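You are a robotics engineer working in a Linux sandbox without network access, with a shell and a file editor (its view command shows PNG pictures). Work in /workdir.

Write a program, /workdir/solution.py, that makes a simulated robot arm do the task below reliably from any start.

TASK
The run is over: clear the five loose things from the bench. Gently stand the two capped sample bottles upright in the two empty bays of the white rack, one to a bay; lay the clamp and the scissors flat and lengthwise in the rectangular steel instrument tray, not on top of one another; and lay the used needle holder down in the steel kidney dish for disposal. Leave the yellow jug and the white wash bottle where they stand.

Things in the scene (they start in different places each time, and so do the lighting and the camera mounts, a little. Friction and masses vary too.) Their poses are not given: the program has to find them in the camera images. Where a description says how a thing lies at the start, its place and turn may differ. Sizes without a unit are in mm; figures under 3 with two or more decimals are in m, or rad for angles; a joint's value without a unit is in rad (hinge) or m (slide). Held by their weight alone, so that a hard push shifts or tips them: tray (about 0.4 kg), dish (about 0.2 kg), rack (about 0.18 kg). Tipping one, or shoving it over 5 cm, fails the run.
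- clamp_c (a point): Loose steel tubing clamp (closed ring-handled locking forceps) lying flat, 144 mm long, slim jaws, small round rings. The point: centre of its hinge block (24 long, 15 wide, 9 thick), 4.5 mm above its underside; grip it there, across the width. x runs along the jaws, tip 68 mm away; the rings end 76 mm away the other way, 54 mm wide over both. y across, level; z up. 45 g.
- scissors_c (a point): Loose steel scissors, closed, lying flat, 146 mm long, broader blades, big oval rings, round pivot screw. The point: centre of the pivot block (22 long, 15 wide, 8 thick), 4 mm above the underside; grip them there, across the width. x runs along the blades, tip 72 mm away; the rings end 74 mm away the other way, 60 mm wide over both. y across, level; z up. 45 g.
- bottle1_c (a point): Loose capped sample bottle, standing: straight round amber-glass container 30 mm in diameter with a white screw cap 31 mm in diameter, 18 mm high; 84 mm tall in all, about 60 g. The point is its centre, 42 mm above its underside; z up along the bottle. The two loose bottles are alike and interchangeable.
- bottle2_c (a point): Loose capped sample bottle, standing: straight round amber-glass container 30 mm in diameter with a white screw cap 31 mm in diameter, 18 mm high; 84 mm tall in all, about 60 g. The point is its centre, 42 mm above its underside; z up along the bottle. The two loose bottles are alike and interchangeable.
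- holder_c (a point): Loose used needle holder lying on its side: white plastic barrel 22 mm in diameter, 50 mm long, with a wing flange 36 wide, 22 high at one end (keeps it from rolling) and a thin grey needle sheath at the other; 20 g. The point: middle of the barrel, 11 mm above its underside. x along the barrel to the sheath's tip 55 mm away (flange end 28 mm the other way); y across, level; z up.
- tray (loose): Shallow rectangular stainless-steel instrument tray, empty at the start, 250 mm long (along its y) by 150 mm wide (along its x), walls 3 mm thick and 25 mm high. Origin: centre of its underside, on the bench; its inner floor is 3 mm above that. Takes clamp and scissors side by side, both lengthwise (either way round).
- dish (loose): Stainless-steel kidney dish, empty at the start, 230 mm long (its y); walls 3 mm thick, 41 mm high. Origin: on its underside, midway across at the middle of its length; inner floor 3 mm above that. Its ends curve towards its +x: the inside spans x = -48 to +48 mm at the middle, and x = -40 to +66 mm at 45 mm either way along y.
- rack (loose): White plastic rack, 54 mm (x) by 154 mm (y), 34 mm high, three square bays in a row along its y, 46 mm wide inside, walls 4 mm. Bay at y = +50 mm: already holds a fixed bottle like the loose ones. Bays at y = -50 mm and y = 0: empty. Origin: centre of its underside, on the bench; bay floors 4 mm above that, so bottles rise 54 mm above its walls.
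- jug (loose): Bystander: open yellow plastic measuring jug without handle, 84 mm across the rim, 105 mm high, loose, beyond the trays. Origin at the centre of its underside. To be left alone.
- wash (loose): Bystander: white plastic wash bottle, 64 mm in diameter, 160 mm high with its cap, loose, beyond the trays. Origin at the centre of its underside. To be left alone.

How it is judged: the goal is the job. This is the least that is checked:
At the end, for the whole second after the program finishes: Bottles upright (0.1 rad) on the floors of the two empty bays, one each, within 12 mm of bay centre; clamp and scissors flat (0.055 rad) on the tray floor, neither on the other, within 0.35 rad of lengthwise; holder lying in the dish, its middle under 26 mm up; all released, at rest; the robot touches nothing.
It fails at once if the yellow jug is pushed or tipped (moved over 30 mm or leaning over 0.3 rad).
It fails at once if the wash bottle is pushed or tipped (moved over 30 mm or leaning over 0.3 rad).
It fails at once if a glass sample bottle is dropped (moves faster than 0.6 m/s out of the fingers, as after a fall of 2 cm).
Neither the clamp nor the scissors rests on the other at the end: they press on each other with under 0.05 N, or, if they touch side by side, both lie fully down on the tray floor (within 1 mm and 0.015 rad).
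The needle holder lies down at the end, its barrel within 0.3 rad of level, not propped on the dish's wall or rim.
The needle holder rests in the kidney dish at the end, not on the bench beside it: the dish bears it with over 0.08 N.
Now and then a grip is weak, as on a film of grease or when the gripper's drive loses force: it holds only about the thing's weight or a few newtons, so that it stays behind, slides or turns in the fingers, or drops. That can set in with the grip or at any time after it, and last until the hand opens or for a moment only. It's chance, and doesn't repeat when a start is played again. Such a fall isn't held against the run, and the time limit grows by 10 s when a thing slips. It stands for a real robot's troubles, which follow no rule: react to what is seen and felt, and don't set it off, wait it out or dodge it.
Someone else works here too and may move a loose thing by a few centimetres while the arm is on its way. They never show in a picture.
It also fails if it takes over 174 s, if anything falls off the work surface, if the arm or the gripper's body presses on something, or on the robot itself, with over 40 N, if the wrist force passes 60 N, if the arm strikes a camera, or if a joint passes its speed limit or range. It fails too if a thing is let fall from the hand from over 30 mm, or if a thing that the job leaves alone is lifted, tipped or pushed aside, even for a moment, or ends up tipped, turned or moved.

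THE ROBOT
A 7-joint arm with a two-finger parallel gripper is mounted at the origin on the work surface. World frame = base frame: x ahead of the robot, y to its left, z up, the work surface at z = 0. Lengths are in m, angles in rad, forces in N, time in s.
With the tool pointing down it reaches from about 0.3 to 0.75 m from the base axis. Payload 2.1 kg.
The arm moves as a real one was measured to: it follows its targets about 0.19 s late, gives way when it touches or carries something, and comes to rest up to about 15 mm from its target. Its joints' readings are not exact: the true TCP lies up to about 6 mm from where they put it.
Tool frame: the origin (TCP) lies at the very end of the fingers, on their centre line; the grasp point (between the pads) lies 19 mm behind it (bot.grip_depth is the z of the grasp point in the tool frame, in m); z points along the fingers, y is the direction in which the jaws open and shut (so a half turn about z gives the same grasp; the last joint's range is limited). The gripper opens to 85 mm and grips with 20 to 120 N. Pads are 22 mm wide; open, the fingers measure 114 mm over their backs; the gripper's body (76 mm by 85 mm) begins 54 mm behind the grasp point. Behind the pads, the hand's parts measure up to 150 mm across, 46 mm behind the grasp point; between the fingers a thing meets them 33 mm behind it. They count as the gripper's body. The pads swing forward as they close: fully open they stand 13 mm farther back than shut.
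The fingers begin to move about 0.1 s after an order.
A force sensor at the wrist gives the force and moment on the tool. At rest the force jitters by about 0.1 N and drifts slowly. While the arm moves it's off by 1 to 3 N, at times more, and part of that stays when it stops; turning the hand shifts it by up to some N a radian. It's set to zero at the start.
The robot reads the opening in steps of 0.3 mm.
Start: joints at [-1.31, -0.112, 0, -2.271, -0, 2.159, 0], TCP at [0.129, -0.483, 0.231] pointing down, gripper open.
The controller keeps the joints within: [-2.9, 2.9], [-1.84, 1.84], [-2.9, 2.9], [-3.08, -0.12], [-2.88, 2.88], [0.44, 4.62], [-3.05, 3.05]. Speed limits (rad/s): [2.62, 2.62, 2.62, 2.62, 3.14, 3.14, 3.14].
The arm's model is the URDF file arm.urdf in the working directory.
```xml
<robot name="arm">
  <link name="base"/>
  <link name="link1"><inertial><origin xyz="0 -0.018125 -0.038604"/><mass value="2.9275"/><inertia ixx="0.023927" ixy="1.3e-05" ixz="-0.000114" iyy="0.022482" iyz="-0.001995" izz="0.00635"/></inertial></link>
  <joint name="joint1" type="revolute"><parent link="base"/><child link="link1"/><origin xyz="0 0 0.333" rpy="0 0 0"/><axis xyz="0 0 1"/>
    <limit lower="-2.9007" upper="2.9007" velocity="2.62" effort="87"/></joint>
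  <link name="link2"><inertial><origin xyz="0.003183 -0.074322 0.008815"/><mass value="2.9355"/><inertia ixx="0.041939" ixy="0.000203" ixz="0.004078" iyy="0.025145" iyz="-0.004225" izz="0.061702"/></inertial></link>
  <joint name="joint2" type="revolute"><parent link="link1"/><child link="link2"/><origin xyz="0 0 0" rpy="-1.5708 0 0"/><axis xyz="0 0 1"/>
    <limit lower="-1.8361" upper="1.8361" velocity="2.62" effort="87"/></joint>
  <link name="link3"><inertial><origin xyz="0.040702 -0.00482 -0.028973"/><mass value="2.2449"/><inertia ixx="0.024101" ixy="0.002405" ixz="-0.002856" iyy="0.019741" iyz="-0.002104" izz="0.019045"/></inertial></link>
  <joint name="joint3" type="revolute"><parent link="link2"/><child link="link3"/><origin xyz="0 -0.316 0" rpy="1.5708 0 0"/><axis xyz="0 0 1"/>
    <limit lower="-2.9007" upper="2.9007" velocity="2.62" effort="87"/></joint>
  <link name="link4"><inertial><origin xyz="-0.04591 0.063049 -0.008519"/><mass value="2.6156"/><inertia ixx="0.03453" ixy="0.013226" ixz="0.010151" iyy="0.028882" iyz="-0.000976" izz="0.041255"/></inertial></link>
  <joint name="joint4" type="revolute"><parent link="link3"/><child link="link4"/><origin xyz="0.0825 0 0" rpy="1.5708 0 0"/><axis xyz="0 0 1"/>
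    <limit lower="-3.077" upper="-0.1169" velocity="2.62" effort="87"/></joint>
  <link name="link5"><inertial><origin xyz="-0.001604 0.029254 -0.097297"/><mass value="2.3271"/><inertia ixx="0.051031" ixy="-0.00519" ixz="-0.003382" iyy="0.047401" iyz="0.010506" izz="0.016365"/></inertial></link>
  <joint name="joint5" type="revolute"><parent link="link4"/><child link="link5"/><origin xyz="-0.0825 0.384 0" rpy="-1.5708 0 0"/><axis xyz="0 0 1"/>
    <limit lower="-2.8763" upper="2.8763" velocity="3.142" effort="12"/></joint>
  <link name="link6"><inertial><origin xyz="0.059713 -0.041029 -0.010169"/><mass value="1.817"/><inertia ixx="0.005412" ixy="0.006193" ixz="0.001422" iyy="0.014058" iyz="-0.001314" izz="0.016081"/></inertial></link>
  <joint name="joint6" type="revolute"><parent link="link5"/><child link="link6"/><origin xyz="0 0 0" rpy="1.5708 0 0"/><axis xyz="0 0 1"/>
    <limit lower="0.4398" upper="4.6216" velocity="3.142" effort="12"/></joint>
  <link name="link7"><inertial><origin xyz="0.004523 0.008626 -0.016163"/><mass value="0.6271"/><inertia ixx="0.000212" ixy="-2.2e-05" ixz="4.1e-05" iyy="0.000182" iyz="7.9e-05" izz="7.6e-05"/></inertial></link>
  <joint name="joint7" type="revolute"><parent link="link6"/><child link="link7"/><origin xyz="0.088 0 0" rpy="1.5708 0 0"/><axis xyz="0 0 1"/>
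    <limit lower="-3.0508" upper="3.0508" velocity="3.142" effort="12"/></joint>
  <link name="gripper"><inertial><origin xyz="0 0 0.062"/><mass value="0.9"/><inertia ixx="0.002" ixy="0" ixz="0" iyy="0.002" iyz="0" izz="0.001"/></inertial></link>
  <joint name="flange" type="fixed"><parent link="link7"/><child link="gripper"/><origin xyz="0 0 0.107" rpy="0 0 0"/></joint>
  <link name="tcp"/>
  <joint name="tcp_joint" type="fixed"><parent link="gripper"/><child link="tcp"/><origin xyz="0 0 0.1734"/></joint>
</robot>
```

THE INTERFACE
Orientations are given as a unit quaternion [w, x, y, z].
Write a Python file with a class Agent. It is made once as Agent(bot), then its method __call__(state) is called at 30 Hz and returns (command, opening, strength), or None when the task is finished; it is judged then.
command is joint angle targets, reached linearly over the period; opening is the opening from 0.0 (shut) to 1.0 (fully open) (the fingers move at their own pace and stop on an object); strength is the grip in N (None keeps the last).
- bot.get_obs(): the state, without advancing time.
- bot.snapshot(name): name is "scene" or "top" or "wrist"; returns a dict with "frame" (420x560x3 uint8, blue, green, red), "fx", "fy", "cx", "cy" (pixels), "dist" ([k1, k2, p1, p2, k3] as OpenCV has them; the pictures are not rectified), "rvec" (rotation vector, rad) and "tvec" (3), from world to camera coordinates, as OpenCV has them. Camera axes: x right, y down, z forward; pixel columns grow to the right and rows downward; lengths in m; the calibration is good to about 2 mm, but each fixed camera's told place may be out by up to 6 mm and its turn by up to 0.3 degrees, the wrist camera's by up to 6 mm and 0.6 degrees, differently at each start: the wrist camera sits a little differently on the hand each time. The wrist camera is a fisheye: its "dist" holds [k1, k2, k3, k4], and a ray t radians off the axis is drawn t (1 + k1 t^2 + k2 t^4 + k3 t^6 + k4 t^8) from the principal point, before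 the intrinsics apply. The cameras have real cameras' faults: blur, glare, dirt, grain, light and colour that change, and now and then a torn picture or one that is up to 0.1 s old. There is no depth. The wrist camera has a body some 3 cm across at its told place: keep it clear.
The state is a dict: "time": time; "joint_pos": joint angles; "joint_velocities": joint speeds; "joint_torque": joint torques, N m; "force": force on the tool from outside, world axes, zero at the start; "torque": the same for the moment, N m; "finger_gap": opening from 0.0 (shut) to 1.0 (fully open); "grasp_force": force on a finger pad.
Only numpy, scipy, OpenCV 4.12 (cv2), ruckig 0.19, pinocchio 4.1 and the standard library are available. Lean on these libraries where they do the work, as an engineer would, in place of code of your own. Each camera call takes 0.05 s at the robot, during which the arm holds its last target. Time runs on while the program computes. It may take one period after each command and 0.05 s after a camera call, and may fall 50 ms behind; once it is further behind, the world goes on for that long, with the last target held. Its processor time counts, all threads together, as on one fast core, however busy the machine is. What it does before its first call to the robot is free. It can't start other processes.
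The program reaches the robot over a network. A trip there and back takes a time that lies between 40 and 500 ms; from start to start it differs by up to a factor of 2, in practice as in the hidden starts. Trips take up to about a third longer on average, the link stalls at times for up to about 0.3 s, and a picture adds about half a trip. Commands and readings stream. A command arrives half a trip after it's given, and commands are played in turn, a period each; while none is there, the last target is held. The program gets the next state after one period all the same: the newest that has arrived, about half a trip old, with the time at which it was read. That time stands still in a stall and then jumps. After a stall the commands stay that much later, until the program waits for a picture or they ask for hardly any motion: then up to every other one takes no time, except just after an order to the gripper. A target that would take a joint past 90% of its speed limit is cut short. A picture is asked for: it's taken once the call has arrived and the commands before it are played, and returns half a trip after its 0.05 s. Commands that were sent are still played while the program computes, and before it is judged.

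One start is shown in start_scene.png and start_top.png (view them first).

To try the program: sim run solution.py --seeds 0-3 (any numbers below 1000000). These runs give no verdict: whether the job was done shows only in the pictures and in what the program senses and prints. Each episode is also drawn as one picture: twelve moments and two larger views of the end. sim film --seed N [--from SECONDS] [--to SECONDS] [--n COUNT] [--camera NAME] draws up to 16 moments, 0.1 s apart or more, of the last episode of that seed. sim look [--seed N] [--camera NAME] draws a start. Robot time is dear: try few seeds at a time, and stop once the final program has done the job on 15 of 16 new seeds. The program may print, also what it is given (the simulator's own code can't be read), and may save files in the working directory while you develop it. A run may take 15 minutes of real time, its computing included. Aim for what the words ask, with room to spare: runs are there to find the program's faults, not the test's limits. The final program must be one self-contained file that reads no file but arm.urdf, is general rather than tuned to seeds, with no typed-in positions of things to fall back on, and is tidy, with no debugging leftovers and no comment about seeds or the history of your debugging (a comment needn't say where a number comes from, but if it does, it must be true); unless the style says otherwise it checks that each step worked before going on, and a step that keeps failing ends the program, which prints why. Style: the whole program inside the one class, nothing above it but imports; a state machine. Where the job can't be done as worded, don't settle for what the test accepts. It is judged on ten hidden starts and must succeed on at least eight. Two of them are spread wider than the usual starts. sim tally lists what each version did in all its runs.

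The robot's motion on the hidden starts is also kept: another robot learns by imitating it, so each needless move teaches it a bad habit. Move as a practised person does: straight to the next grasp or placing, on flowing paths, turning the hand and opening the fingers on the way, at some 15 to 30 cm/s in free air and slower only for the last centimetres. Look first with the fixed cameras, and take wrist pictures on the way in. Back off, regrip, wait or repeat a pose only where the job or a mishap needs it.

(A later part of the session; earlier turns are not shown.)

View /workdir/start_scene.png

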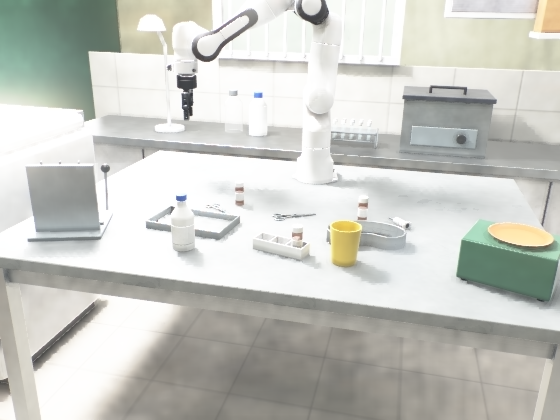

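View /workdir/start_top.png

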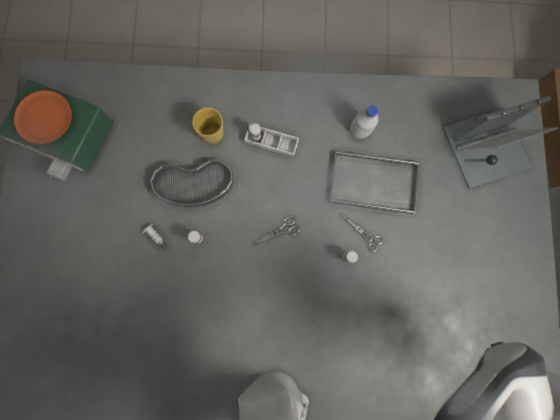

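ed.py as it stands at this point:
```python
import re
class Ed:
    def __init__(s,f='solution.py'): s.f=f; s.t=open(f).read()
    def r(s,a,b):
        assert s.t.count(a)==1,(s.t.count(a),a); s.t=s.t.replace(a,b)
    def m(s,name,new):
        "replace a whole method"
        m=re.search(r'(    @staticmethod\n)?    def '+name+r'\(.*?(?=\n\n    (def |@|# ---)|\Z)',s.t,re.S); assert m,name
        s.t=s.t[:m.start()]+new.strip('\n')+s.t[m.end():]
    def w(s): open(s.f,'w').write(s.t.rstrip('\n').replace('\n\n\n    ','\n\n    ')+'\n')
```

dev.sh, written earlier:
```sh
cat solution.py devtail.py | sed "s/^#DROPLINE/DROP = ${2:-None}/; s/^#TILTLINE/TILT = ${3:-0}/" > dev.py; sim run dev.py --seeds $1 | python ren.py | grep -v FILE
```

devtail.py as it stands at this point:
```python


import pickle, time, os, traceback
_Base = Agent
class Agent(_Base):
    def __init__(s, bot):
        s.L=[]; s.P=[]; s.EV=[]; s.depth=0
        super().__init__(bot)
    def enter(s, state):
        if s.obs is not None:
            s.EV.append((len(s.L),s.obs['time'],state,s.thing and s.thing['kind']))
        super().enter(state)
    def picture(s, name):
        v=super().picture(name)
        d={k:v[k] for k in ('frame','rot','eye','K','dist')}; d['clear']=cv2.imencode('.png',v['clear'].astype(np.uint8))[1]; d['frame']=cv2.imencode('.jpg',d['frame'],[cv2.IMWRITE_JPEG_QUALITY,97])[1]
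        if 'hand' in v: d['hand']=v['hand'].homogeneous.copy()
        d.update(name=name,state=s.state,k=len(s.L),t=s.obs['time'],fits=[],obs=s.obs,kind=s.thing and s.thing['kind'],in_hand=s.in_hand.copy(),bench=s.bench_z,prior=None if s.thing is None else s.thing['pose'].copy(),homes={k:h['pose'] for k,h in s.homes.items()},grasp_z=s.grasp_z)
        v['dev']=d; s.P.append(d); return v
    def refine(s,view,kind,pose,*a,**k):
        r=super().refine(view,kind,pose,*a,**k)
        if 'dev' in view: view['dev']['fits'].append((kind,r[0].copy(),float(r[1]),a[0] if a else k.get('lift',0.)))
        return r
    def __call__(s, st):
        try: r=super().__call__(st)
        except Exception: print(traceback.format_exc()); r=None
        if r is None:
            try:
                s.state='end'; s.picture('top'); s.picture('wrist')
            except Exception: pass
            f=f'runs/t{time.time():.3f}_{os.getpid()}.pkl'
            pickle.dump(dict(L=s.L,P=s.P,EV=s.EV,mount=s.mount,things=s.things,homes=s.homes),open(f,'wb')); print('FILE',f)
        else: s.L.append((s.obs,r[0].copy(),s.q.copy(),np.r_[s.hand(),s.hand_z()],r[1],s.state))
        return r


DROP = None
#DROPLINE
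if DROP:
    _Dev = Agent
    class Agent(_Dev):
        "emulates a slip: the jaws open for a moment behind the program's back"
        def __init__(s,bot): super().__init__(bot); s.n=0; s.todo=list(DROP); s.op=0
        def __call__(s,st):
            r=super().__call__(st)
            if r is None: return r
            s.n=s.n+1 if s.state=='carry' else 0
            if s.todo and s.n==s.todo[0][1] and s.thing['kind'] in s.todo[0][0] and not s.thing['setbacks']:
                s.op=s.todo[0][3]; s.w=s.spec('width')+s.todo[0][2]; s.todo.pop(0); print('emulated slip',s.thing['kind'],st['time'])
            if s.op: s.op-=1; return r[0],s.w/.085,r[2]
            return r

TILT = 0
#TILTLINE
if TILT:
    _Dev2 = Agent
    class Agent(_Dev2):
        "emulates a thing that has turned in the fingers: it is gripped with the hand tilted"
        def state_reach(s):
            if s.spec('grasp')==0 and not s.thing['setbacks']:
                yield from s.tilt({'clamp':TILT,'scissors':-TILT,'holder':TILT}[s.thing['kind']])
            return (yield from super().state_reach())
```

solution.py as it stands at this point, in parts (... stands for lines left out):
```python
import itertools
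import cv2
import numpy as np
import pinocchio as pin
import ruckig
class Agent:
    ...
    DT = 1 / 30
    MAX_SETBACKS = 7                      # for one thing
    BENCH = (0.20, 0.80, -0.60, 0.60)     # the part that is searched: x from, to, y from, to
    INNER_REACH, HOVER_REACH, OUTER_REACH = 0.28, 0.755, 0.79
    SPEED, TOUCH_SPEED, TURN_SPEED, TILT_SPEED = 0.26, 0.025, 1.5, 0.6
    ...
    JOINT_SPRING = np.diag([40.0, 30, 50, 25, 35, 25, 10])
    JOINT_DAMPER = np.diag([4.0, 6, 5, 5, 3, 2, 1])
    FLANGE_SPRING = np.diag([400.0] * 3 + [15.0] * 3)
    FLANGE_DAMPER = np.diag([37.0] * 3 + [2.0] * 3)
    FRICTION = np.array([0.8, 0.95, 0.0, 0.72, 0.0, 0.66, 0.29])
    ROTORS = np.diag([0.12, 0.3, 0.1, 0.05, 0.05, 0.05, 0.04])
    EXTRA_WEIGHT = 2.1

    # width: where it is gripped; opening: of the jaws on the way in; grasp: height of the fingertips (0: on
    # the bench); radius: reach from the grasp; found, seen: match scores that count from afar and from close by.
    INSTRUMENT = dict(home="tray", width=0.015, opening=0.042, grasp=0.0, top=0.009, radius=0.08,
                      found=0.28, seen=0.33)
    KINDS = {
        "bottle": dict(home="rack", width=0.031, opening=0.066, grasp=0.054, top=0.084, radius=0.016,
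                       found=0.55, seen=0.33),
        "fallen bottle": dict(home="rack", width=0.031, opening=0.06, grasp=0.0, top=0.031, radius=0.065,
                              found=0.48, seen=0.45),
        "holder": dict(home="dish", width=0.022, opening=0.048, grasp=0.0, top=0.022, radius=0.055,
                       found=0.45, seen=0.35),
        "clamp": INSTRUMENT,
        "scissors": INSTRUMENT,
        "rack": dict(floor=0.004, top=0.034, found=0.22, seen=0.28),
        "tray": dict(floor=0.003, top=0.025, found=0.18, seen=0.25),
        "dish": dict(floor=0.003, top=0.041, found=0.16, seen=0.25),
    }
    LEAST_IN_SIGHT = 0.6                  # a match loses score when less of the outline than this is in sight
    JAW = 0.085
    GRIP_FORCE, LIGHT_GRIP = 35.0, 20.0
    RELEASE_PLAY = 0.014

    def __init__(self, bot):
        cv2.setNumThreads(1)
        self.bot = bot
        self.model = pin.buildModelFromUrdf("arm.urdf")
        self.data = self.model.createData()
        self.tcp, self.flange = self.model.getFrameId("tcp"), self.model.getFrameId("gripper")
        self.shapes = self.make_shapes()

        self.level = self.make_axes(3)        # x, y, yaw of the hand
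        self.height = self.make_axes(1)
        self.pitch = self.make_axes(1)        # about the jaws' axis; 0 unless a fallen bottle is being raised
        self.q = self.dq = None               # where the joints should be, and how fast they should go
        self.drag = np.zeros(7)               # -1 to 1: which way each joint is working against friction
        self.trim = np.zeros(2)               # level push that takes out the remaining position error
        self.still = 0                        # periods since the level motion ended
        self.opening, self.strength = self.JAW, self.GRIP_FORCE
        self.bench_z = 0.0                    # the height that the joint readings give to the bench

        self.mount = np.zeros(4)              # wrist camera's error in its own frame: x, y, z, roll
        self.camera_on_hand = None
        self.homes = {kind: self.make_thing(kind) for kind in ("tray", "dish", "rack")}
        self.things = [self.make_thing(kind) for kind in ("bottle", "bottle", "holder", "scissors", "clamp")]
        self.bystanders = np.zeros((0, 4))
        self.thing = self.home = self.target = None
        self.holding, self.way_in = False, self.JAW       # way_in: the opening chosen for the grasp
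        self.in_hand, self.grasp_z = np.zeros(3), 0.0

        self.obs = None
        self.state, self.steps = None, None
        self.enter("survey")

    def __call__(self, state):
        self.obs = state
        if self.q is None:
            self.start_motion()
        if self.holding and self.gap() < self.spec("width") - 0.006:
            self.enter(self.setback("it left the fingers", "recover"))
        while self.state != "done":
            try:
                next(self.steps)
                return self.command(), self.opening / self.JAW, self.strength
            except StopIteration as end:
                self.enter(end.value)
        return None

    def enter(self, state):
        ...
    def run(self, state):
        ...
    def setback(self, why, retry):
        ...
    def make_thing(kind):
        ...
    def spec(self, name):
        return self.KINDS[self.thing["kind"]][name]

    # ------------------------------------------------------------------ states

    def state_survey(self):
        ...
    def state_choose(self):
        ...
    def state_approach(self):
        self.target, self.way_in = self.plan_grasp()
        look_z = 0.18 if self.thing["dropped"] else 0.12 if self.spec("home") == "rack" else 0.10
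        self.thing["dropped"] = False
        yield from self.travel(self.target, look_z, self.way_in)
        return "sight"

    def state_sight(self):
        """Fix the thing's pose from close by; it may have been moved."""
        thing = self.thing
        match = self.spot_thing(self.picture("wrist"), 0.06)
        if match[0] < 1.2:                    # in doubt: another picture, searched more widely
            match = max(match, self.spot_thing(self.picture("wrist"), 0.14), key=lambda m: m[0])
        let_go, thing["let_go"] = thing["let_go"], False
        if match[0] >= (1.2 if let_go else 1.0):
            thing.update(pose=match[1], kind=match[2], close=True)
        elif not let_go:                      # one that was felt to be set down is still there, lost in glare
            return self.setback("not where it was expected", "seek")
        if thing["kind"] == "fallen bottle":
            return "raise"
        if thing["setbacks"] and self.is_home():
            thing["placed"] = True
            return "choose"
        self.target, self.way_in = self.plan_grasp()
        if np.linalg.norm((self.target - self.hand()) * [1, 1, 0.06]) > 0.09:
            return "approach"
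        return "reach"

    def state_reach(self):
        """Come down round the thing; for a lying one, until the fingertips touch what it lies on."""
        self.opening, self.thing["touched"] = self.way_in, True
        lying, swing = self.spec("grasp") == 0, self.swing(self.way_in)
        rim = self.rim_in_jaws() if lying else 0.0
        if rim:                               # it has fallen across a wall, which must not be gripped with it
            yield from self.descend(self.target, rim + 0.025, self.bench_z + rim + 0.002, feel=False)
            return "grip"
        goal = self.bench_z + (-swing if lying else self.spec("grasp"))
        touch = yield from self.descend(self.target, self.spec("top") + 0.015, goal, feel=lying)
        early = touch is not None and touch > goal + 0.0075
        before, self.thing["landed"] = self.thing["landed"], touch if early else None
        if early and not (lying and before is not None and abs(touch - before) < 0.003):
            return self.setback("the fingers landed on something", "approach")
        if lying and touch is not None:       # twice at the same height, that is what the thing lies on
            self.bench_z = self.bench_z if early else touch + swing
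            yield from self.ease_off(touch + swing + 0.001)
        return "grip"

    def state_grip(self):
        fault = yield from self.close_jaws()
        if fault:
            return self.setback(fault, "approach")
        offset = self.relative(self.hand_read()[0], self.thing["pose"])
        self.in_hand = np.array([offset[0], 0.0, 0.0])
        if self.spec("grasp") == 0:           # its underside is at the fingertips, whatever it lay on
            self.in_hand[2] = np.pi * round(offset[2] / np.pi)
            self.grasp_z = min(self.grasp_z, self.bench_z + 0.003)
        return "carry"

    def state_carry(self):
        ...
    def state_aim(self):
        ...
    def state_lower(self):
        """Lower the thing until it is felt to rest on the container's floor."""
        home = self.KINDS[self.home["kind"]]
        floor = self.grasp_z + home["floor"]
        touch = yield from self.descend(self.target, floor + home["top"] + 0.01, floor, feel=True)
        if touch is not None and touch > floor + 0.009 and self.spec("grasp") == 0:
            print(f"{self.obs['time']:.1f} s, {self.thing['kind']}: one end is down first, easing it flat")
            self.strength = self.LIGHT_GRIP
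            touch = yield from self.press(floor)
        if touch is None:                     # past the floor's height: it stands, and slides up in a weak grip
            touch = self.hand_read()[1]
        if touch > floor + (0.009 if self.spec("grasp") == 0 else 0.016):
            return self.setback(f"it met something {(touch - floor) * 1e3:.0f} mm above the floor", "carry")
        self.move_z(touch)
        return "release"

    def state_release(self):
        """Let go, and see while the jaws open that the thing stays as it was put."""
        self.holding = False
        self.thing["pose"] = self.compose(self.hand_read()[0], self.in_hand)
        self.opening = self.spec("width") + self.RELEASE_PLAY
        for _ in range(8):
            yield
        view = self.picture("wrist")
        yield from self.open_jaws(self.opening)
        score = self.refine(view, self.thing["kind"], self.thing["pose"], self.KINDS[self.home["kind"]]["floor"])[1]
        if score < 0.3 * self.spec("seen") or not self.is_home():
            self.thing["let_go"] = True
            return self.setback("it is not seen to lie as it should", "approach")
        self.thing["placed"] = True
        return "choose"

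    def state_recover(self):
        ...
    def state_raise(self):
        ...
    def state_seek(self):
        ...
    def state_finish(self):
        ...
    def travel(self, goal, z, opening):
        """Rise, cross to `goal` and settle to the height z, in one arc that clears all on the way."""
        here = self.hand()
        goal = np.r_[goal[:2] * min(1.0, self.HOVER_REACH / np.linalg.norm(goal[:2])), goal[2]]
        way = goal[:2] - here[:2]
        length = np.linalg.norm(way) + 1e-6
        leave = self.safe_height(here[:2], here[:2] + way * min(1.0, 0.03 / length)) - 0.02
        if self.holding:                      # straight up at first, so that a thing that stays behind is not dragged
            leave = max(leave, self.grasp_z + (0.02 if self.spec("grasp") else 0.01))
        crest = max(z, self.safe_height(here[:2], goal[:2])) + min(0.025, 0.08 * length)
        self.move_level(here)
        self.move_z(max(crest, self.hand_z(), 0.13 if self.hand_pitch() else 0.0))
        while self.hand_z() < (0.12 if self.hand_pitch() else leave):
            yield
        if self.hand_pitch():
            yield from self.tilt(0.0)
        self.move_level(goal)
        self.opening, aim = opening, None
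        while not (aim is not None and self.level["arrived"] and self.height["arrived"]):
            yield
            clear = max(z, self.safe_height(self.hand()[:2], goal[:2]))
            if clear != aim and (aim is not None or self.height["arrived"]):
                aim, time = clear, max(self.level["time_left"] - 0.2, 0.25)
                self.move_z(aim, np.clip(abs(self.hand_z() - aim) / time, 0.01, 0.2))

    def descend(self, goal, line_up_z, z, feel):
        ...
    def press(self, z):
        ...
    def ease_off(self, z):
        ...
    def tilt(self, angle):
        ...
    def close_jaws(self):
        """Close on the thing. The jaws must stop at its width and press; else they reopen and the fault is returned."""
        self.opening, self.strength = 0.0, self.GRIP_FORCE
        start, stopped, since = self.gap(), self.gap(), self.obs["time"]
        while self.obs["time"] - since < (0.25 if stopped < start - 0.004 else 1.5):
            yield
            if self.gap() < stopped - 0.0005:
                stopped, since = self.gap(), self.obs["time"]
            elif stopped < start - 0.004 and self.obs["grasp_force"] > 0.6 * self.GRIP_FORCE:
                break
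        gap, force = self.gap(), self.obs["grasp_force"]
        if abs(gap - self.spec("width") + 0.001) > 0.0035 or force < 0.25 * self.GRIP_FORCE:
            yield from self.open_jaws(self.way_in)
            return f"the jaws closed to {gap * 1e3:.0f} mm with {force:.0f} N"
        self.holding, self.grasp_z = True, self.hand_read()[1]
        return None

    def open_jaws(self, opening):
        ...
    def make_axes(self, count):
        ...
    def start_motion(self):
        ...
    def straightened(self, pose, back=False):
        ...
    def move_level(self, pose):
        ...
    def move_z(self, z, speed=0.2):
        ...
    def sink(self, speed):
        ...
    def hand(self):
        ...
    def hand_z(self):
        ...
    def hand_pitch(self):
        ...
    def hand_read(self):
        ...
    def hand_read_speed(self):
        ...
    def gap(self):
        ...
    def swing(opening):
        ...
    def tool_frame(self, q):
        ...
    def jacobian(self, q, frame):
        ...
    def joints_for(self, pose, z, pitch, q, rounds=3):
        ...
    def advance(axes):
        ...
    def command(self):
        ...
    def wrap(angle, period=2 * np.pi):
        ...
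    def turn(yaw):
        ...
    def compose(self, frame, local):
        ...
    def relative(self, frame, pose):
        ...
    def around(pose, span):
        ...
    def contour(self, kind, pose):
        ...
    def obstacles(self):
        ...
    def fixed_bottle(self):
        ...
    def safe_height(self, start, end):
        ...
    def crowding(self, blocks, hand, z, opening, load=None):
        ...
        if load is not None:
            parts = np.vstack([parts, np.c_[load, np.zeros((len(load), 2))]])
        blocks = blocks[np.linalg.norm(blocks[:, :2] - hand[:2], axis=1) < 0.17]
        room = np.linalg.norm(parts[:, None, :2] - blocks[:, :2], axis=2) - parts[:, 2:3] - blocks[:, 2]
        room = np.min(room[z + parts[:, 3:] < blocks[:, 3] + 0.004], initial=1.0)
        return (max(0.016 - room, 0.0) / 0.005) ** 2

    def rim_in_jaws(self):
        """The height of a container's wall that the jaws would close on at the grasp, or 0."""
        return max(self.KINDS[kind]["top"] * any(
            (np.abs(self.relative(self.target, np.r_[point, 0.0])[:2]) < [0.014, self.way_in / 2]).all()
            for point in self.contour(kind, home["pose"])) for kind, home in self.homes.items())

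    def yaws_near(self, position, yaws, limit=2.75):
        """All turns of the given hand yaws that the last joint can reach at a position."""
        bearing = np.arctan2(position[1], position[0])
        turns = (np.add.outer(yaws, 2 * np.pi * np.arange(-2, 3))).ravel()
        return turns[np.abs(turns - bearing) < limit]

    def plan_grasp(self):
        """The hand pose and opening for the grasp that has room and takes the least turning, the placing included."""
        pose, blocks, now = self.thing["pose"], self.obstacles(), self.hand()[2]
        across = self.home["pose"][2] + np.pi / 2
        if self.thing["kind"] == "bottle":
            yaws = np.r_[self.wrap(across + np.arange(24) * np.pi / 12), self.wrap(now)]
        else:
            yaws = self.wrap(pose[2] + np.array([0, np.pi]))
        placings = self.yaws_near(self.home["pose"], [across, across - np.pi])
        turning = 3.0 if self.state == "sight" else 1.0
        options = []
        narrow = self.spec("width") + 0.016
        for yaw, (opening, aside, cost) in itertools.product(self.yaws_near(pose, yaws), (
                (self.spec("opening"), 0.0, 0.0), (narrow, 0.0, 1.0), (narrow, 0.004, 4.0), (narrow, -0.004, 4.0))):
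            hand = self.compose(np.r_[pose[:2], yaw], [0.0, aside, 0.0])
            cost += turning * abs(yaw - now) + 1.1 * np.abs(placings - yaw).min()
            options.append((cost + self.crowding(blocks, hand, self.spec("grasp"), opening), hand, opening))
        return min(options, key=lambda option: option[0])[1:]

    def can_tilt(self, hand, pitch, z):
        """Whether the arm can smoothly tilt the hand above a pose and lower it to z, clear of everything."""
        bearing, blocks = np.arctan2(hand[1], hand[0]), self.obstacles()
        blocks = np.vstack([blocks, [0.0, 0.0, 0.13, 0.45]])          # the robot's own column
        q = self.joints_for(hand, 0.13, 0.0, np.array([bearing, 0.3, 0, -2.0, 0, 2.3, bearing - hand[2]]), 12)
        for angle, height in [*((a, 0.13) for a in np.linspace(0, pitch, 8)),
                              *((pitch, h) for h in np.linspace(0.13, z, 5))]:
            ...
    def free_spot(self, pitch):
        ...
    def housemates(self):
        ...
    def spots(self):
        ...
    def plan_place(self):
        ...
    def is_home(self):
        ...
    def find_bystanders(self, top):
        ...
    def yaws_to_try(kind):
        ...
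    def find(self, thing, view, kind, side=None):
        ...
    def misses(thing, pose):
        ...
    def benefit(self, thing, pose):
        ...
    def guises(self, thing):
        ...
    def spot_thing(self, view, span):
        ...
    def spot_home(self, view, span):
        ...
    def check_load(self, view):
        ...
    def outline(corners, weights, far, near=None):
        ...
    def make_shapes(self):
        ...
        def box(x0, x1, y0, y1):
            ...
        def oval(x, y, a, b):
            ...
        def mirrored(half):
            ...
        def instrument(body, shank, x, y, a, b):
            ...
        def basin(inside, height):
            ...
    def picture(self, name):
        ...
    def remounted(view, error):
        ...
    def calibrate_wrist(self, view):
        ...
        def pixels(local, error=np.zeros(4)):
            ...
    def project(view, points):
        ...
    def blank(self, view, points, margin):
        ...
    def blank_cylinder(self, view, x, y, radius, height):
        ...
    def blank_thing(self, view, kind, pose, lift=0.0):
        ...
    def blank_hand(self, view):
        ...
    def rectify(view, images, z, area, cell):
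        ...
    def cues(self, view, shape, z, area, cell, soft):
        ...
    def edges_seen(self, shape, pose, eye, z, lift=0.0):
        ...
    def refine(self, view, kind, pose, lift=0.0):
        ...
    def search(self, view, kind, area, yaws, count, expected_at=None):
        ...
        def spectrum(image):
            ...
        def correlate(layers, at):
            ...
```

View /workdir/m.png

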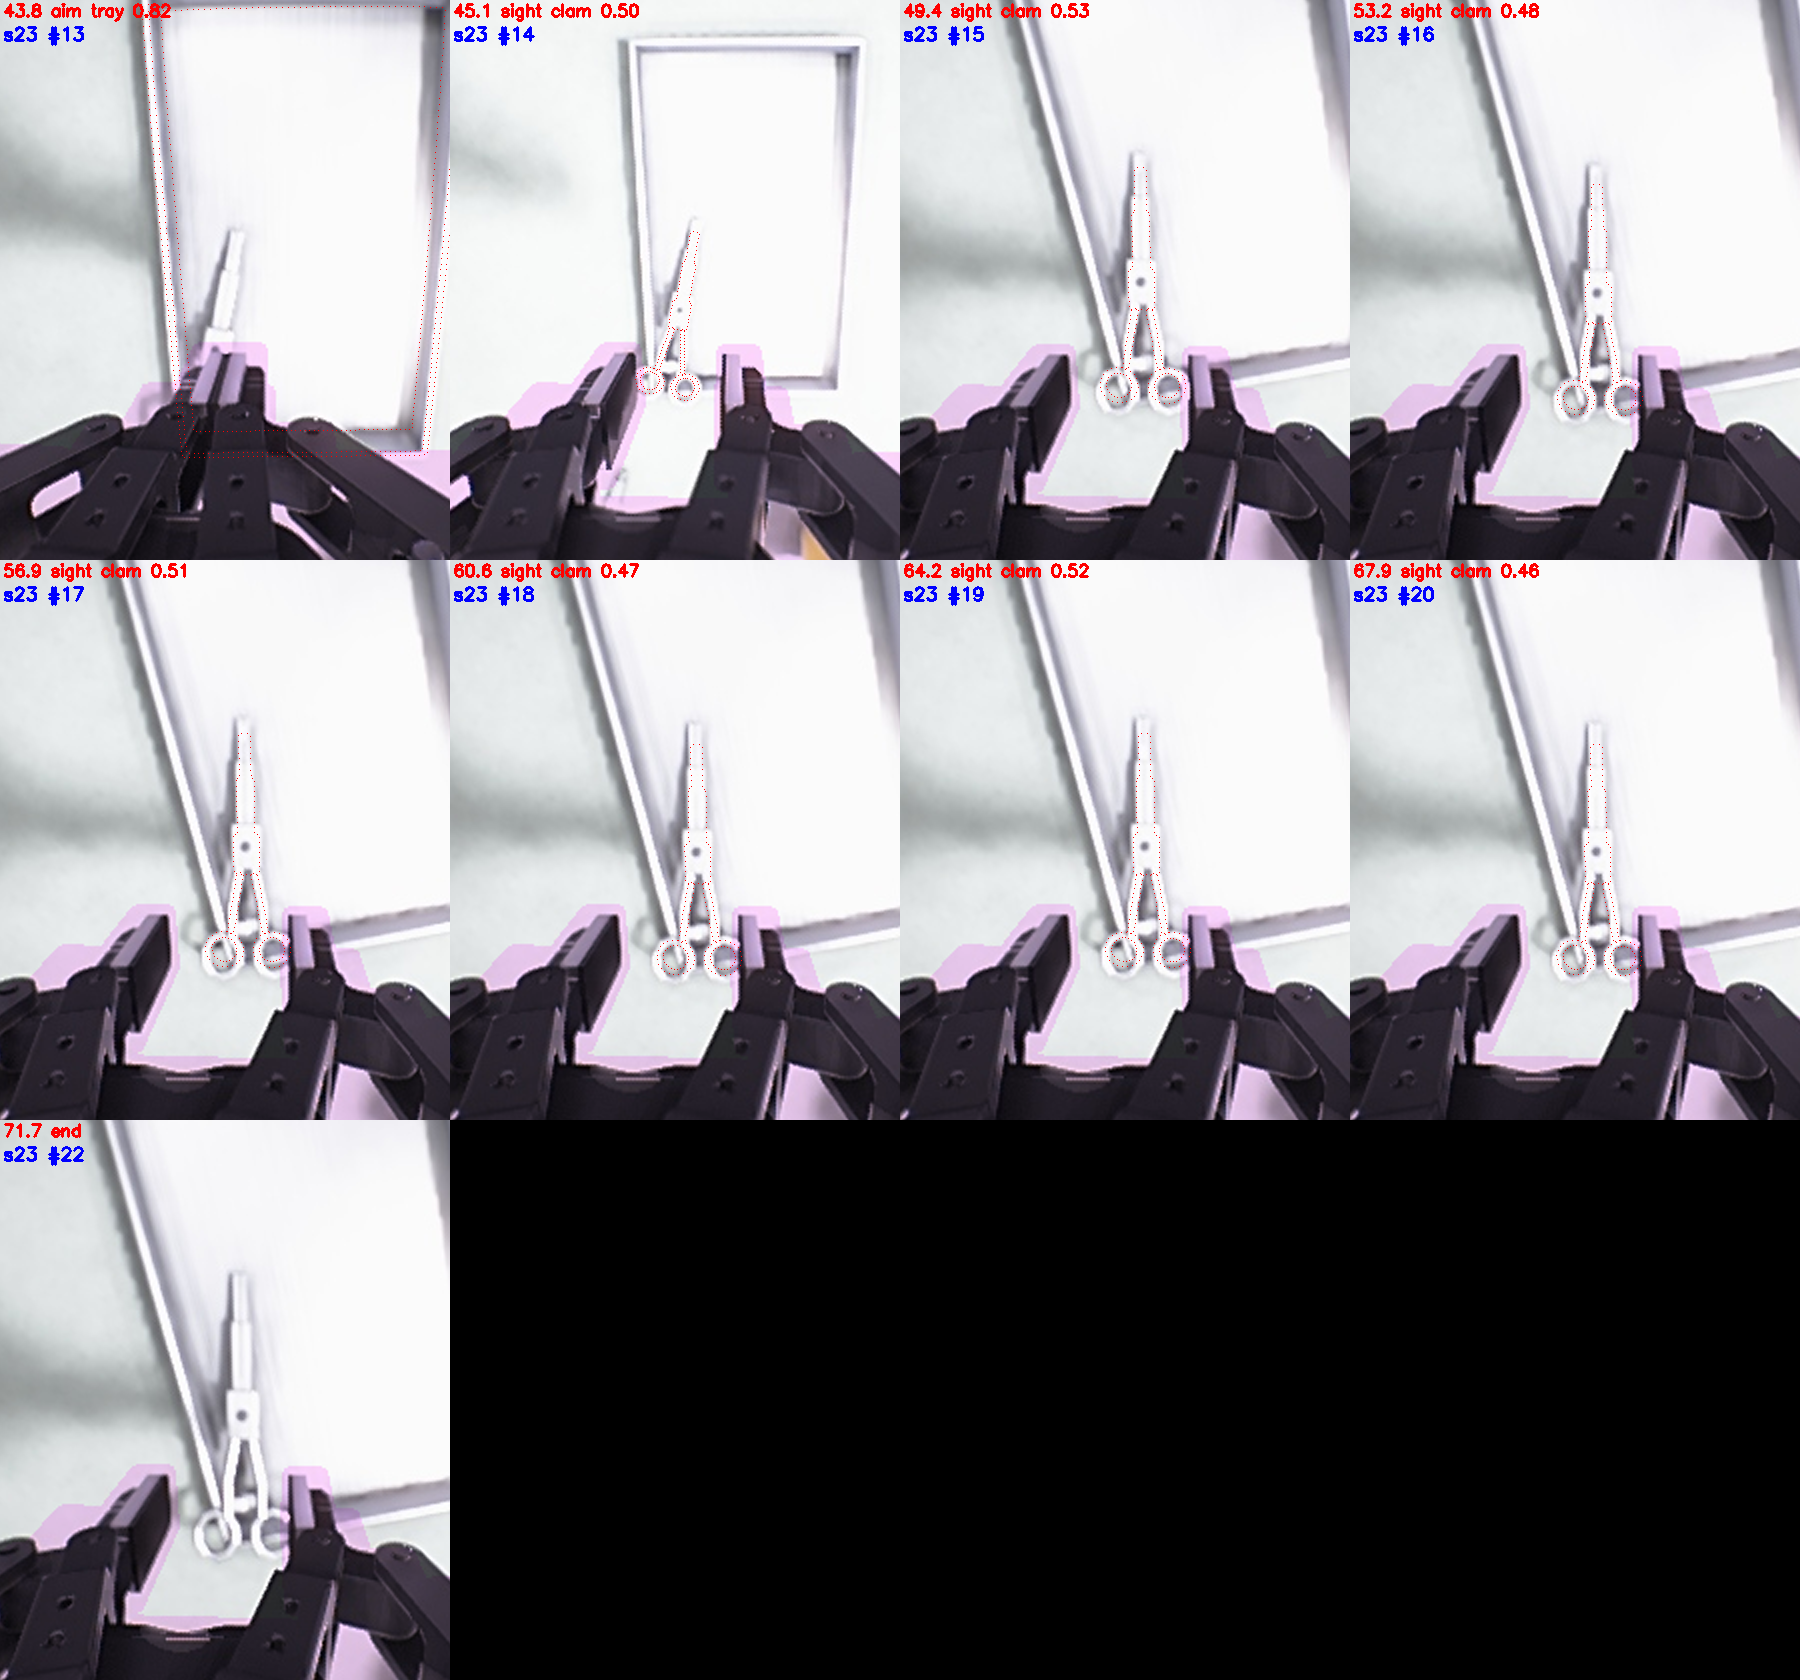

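```bash
cd /workdir && python - <<'E'
from ed import Ed
e=Ed()
e.r('''    # width: where it is gripped; opening: of the jaws on the way in; grasp: height of the fingertips (0: on
    # the bench); radius: reach from the grasp; found, seen: match scores that count from afar and from close by.
    INSTRUMENT = dict(home="tray", width=0.015, opening=0.042, grasp=0.0, top=0.009, radius=0.08,
                      found=0.28, seen=0.33)
    KINDS = {
        "bottle": dict(home="rack", width=0.031, opening=0.066, grasp=0.054, top=0.084, radius=0.016,
                       found=0.55, seen=0.33),
        "fallen bottle": dict(home="rack", width=0.031, opening=0.06, grasp=0.0, top=0.031, radius=0.065,
                              found=0.48, seen=0.45),
        "holder": dict(home="dish", width=0.022, opening=0.048, grasp=0.0, top=0.022, radius=0.055,
                       found=0.45, seen=0.35),
''','''    # grips: places along its x where it may be gripped, with its width there; opening: of the jaws on the way
    # in; grasp: height of the fingertips (0: on the bench); radius: reach from the grasp; found, seen: match
    # scores that count from afar and from close by.
    INSTRUMENT = dict(home="tray", grips={0.0: 0.015, 0.028: 0.011}, opening=0.042, grasp=0.0, top=0.009,
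                      radius=0.08, found=0.28, seen=0.33)
    KINDS = {
        "bottle": dict(home="rack", grips={0.0: 0.031}, opening=0.066, grasp=0.054, top=0.084,
                       radius=0.016, found=0.55, seen=0.33),
        "fallen bottle": dict(home="rack", grips={0.0: 0.031}, opening=0.06, grasp=0.0, top=0.031,
                              radius=0.065, found=0.48, seen=0.45),
        "holder": dict(home="dish", grips={0.0: 0.022, 0.016: 0.022}, opening=0.048, grasp=0.0, top=0.022,
                       radius=0.055, found=0.45, seen=0.35),
''')
e.r('''    JAW = 0.085
    GRIP_FORCE, LIGHT_GRIP = 35.0, 20.0
    RELEASE_PLAY = 0.014
''','''    JAW, RELEASE_PLAY, GRIP_FORCE = 0.085, 0.014, 35.0
''')
e.r("self.opening, self.strength = self.JAW, self.GRIP_FORCE","self.opening = self.JAW")
e.r("self.opening / self.JAW, self.strength","self.opening / self.JAW, self.GRIP_FORCE")
e.r("            self.strength = self.LIGHT_GRIP\n","")
e.r("self.opening, self.strength = 0.0, self.GRIP_FORCE","self.opening = 0.0")
e.r('''        self.holding, self.way_in = False, self.JAW       # way_in: the opening chosen for the grasp
        self.in_hand, self.grasp_z = np.zeros(3), 0.0
''','''        self.way_in = self.width = self.JAW   # for the chosen grasp: the jaws' opening, the thing's width
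        self.holding = False
        self.in_hand = np.zeros(3)            # the thing's pose in the hand's frame
        self.grasp_z = 0.0                    # the hand's height when the held thing is on the bench
''')
e.t=e.t.replace("self.target, self.way_in = self.plan_grasp()","self.target, self.way_in, self.width = self.plan_grasp()")
e.m('plan_grasp','''
    def plan_grasp(self):
        """The grasp (hand pose, opening, width) that has room and takes the least turning, the placing included."""
        pose, blocks, now = self.thing["pose"], self.obstacles(), self.hand()[2]
        across = self.home["pose"][2] + np.pi / 2
        if self.thing["kind"] == "bottle":
            yaws = np.r_[self.wrap(across + np.arange(24) * np.pi / 12), self.wrap(now)]
        else:
            yaws = self.wrap(pose[2] + np.array([0, np.pi]))
        placings = self.yaws_near(self.home["pose"], [across, across - np.pi])
        turning = 3.0 if self.state == "sight" else 1.0
        options = []
        for yaw, (along, width) in itertools.product(self.yaws_near(pose, yaws), self.spec("grips").items()):
            for opening, aside, cost in ((self.spec("opening"), 0.0, 0.0), (width + 0.016, 0.0, 1.0),
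                                         (width + 0.016, 0.004, 4.0), (width + 0.016, -0.004, 4.0)):
                hand = np.r_[self.compose(pose, [along, aside, 0.0])[:2] if self.lying() else pose[:2], yaw]
                cost += turning * abs(yaw - now) + 1.1 * np.abs(placings - yaw).min() + 250 * along
                cost += self.crowding(blocks, hand, self.spec("grasp"), opening)
                options.append((cost + 40 * bool(self.rim_in_jaws(hand, opening)), hand, opening, width))
        return min(options, key=lambda option: option[0])[1:]
''')
e.m('rim_in_jaws','''
    def rim_in_jaws(self, hand, opening):
        """The height of a container's wall that the jaws would close on along with a lying thing, or 0."""
        for kind, home in self.homes.items() if self.lying() else ():
            wall = (self.contour(kind, home["pose"]) - hand[:2]) @ self.turn(hand[2])
            if (np.abs(wall) < [0.014, opening / 2]).all(1).any():
                return self.KINDS[kind]["top"]
        return 0.0
''')
e.r('''        return self.KINDS[self.thing["kind"]][name]
''','''        return self.KINDS[self.thing["kind"]][name]

    def lying(self):
        return self.spec("grasp") == 0
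''')
e.r('''        lying, swing = self.spec("grasp") == 0, self.swing(self.way_in)
        rim = self.rim_in_jaws() if lying else 0.0
''','''        lying, swing, rim = self.lying(), self.swing(self.way_in), self.rim_in_jaws(self.target, self.way_in)
''')
e.r('''        if self.spec("grasp") == 0:           # its''','''        if self.lying():                      # its''')
e.r('''floor + 0.009 and self.spec("grasp") == 0:''','''floor + 0.009 and self.lying():''')
e.r('''(0.009 if self.spec("grasp") == 0 else 0.016)''','''(0.009 if self.lying() else 0.016)''')
e.r('''(0.02 if self.spec("grasp") else 0.01)''','''(0.01 if self.lying() else 0.02)''')
e.t=e.t.replace('self.spec("width")','self.width')
e.w()
E
sed -i "s/s.spec('width')/s.width/" devtail.py; grep -n 'width' solution.py; bash dev.sh 23 "[(('clamp','scissors'),30,.006,5)]"
```

```text
38:    # grips: places along its x where it may be gripped, with its width there; opening: of the jaws on the way
83:        self.way_in = self.width = self.JAW   # for the chosen grasp: the jaws' opening, the thing's width
96:        if self.holding and self.gap() < self.width - 0.006:
166:        self.target, self.way_in, self.width = self.plan_grasp()
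188:        self.target, self.way_in, self.width = self.plan_grasp()
263:        self.opening = self.width + self.RELEASE_PLAY
298:        self.way_in = self.width + 0.014 if crowded else self.spec("opening")
430:        """Close on the thing. The jaws must stop at its width and press; else they reopen and the fault is returned."""
440:        if abs(gap - self.width + 0.001) > 0.0035 or force < 0.25 * self.GRIP_FORCE:
661:        """The grasp (hand pose, opening, width) that has room and takes the least turning, the placing included."""
671:        for yaw, (along, width) in itertools.product(self.yaws_near(pose, yaws), self.spec("grips").items()):
672:            for opening, aside, cost in ((self.spec("opening"), 0.0, 0.0), (width + 0.016, 0.0, 1.0),
673:                                         (width + 0.016, 0.004, 4.0), (width + 0.016, -0.004, 4.0)):
677:                options.append((cost + 40 * bool(self.rim_in_jaws(hand, opening)), hand, opening, width))
746:            cost += self.crowding(blocks, hand, z, self.width + self.RELEASE_PLAY, load)
seed 23: ran (69.94 s, 1.5 s of it while the program computed)
  peaks (forces smoothed over 0.04 s; joint_speed as a share of its limit): {'wrist_N': 10.99, 'joint_speed': 0.38}; upsets: ['clamp was moved 27 mm at 3.2 s']
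  printed:
    emulated slip clamp 42.7167
    43.9 s, clamp: it left the fingers
    48.6 s, clamp: the jaws closed to 14 mm with 35 N
    67.2 s: all five things are put away.
seed 23 drawn, picture: /workdir/pics/film_64_23.png
1 run
```

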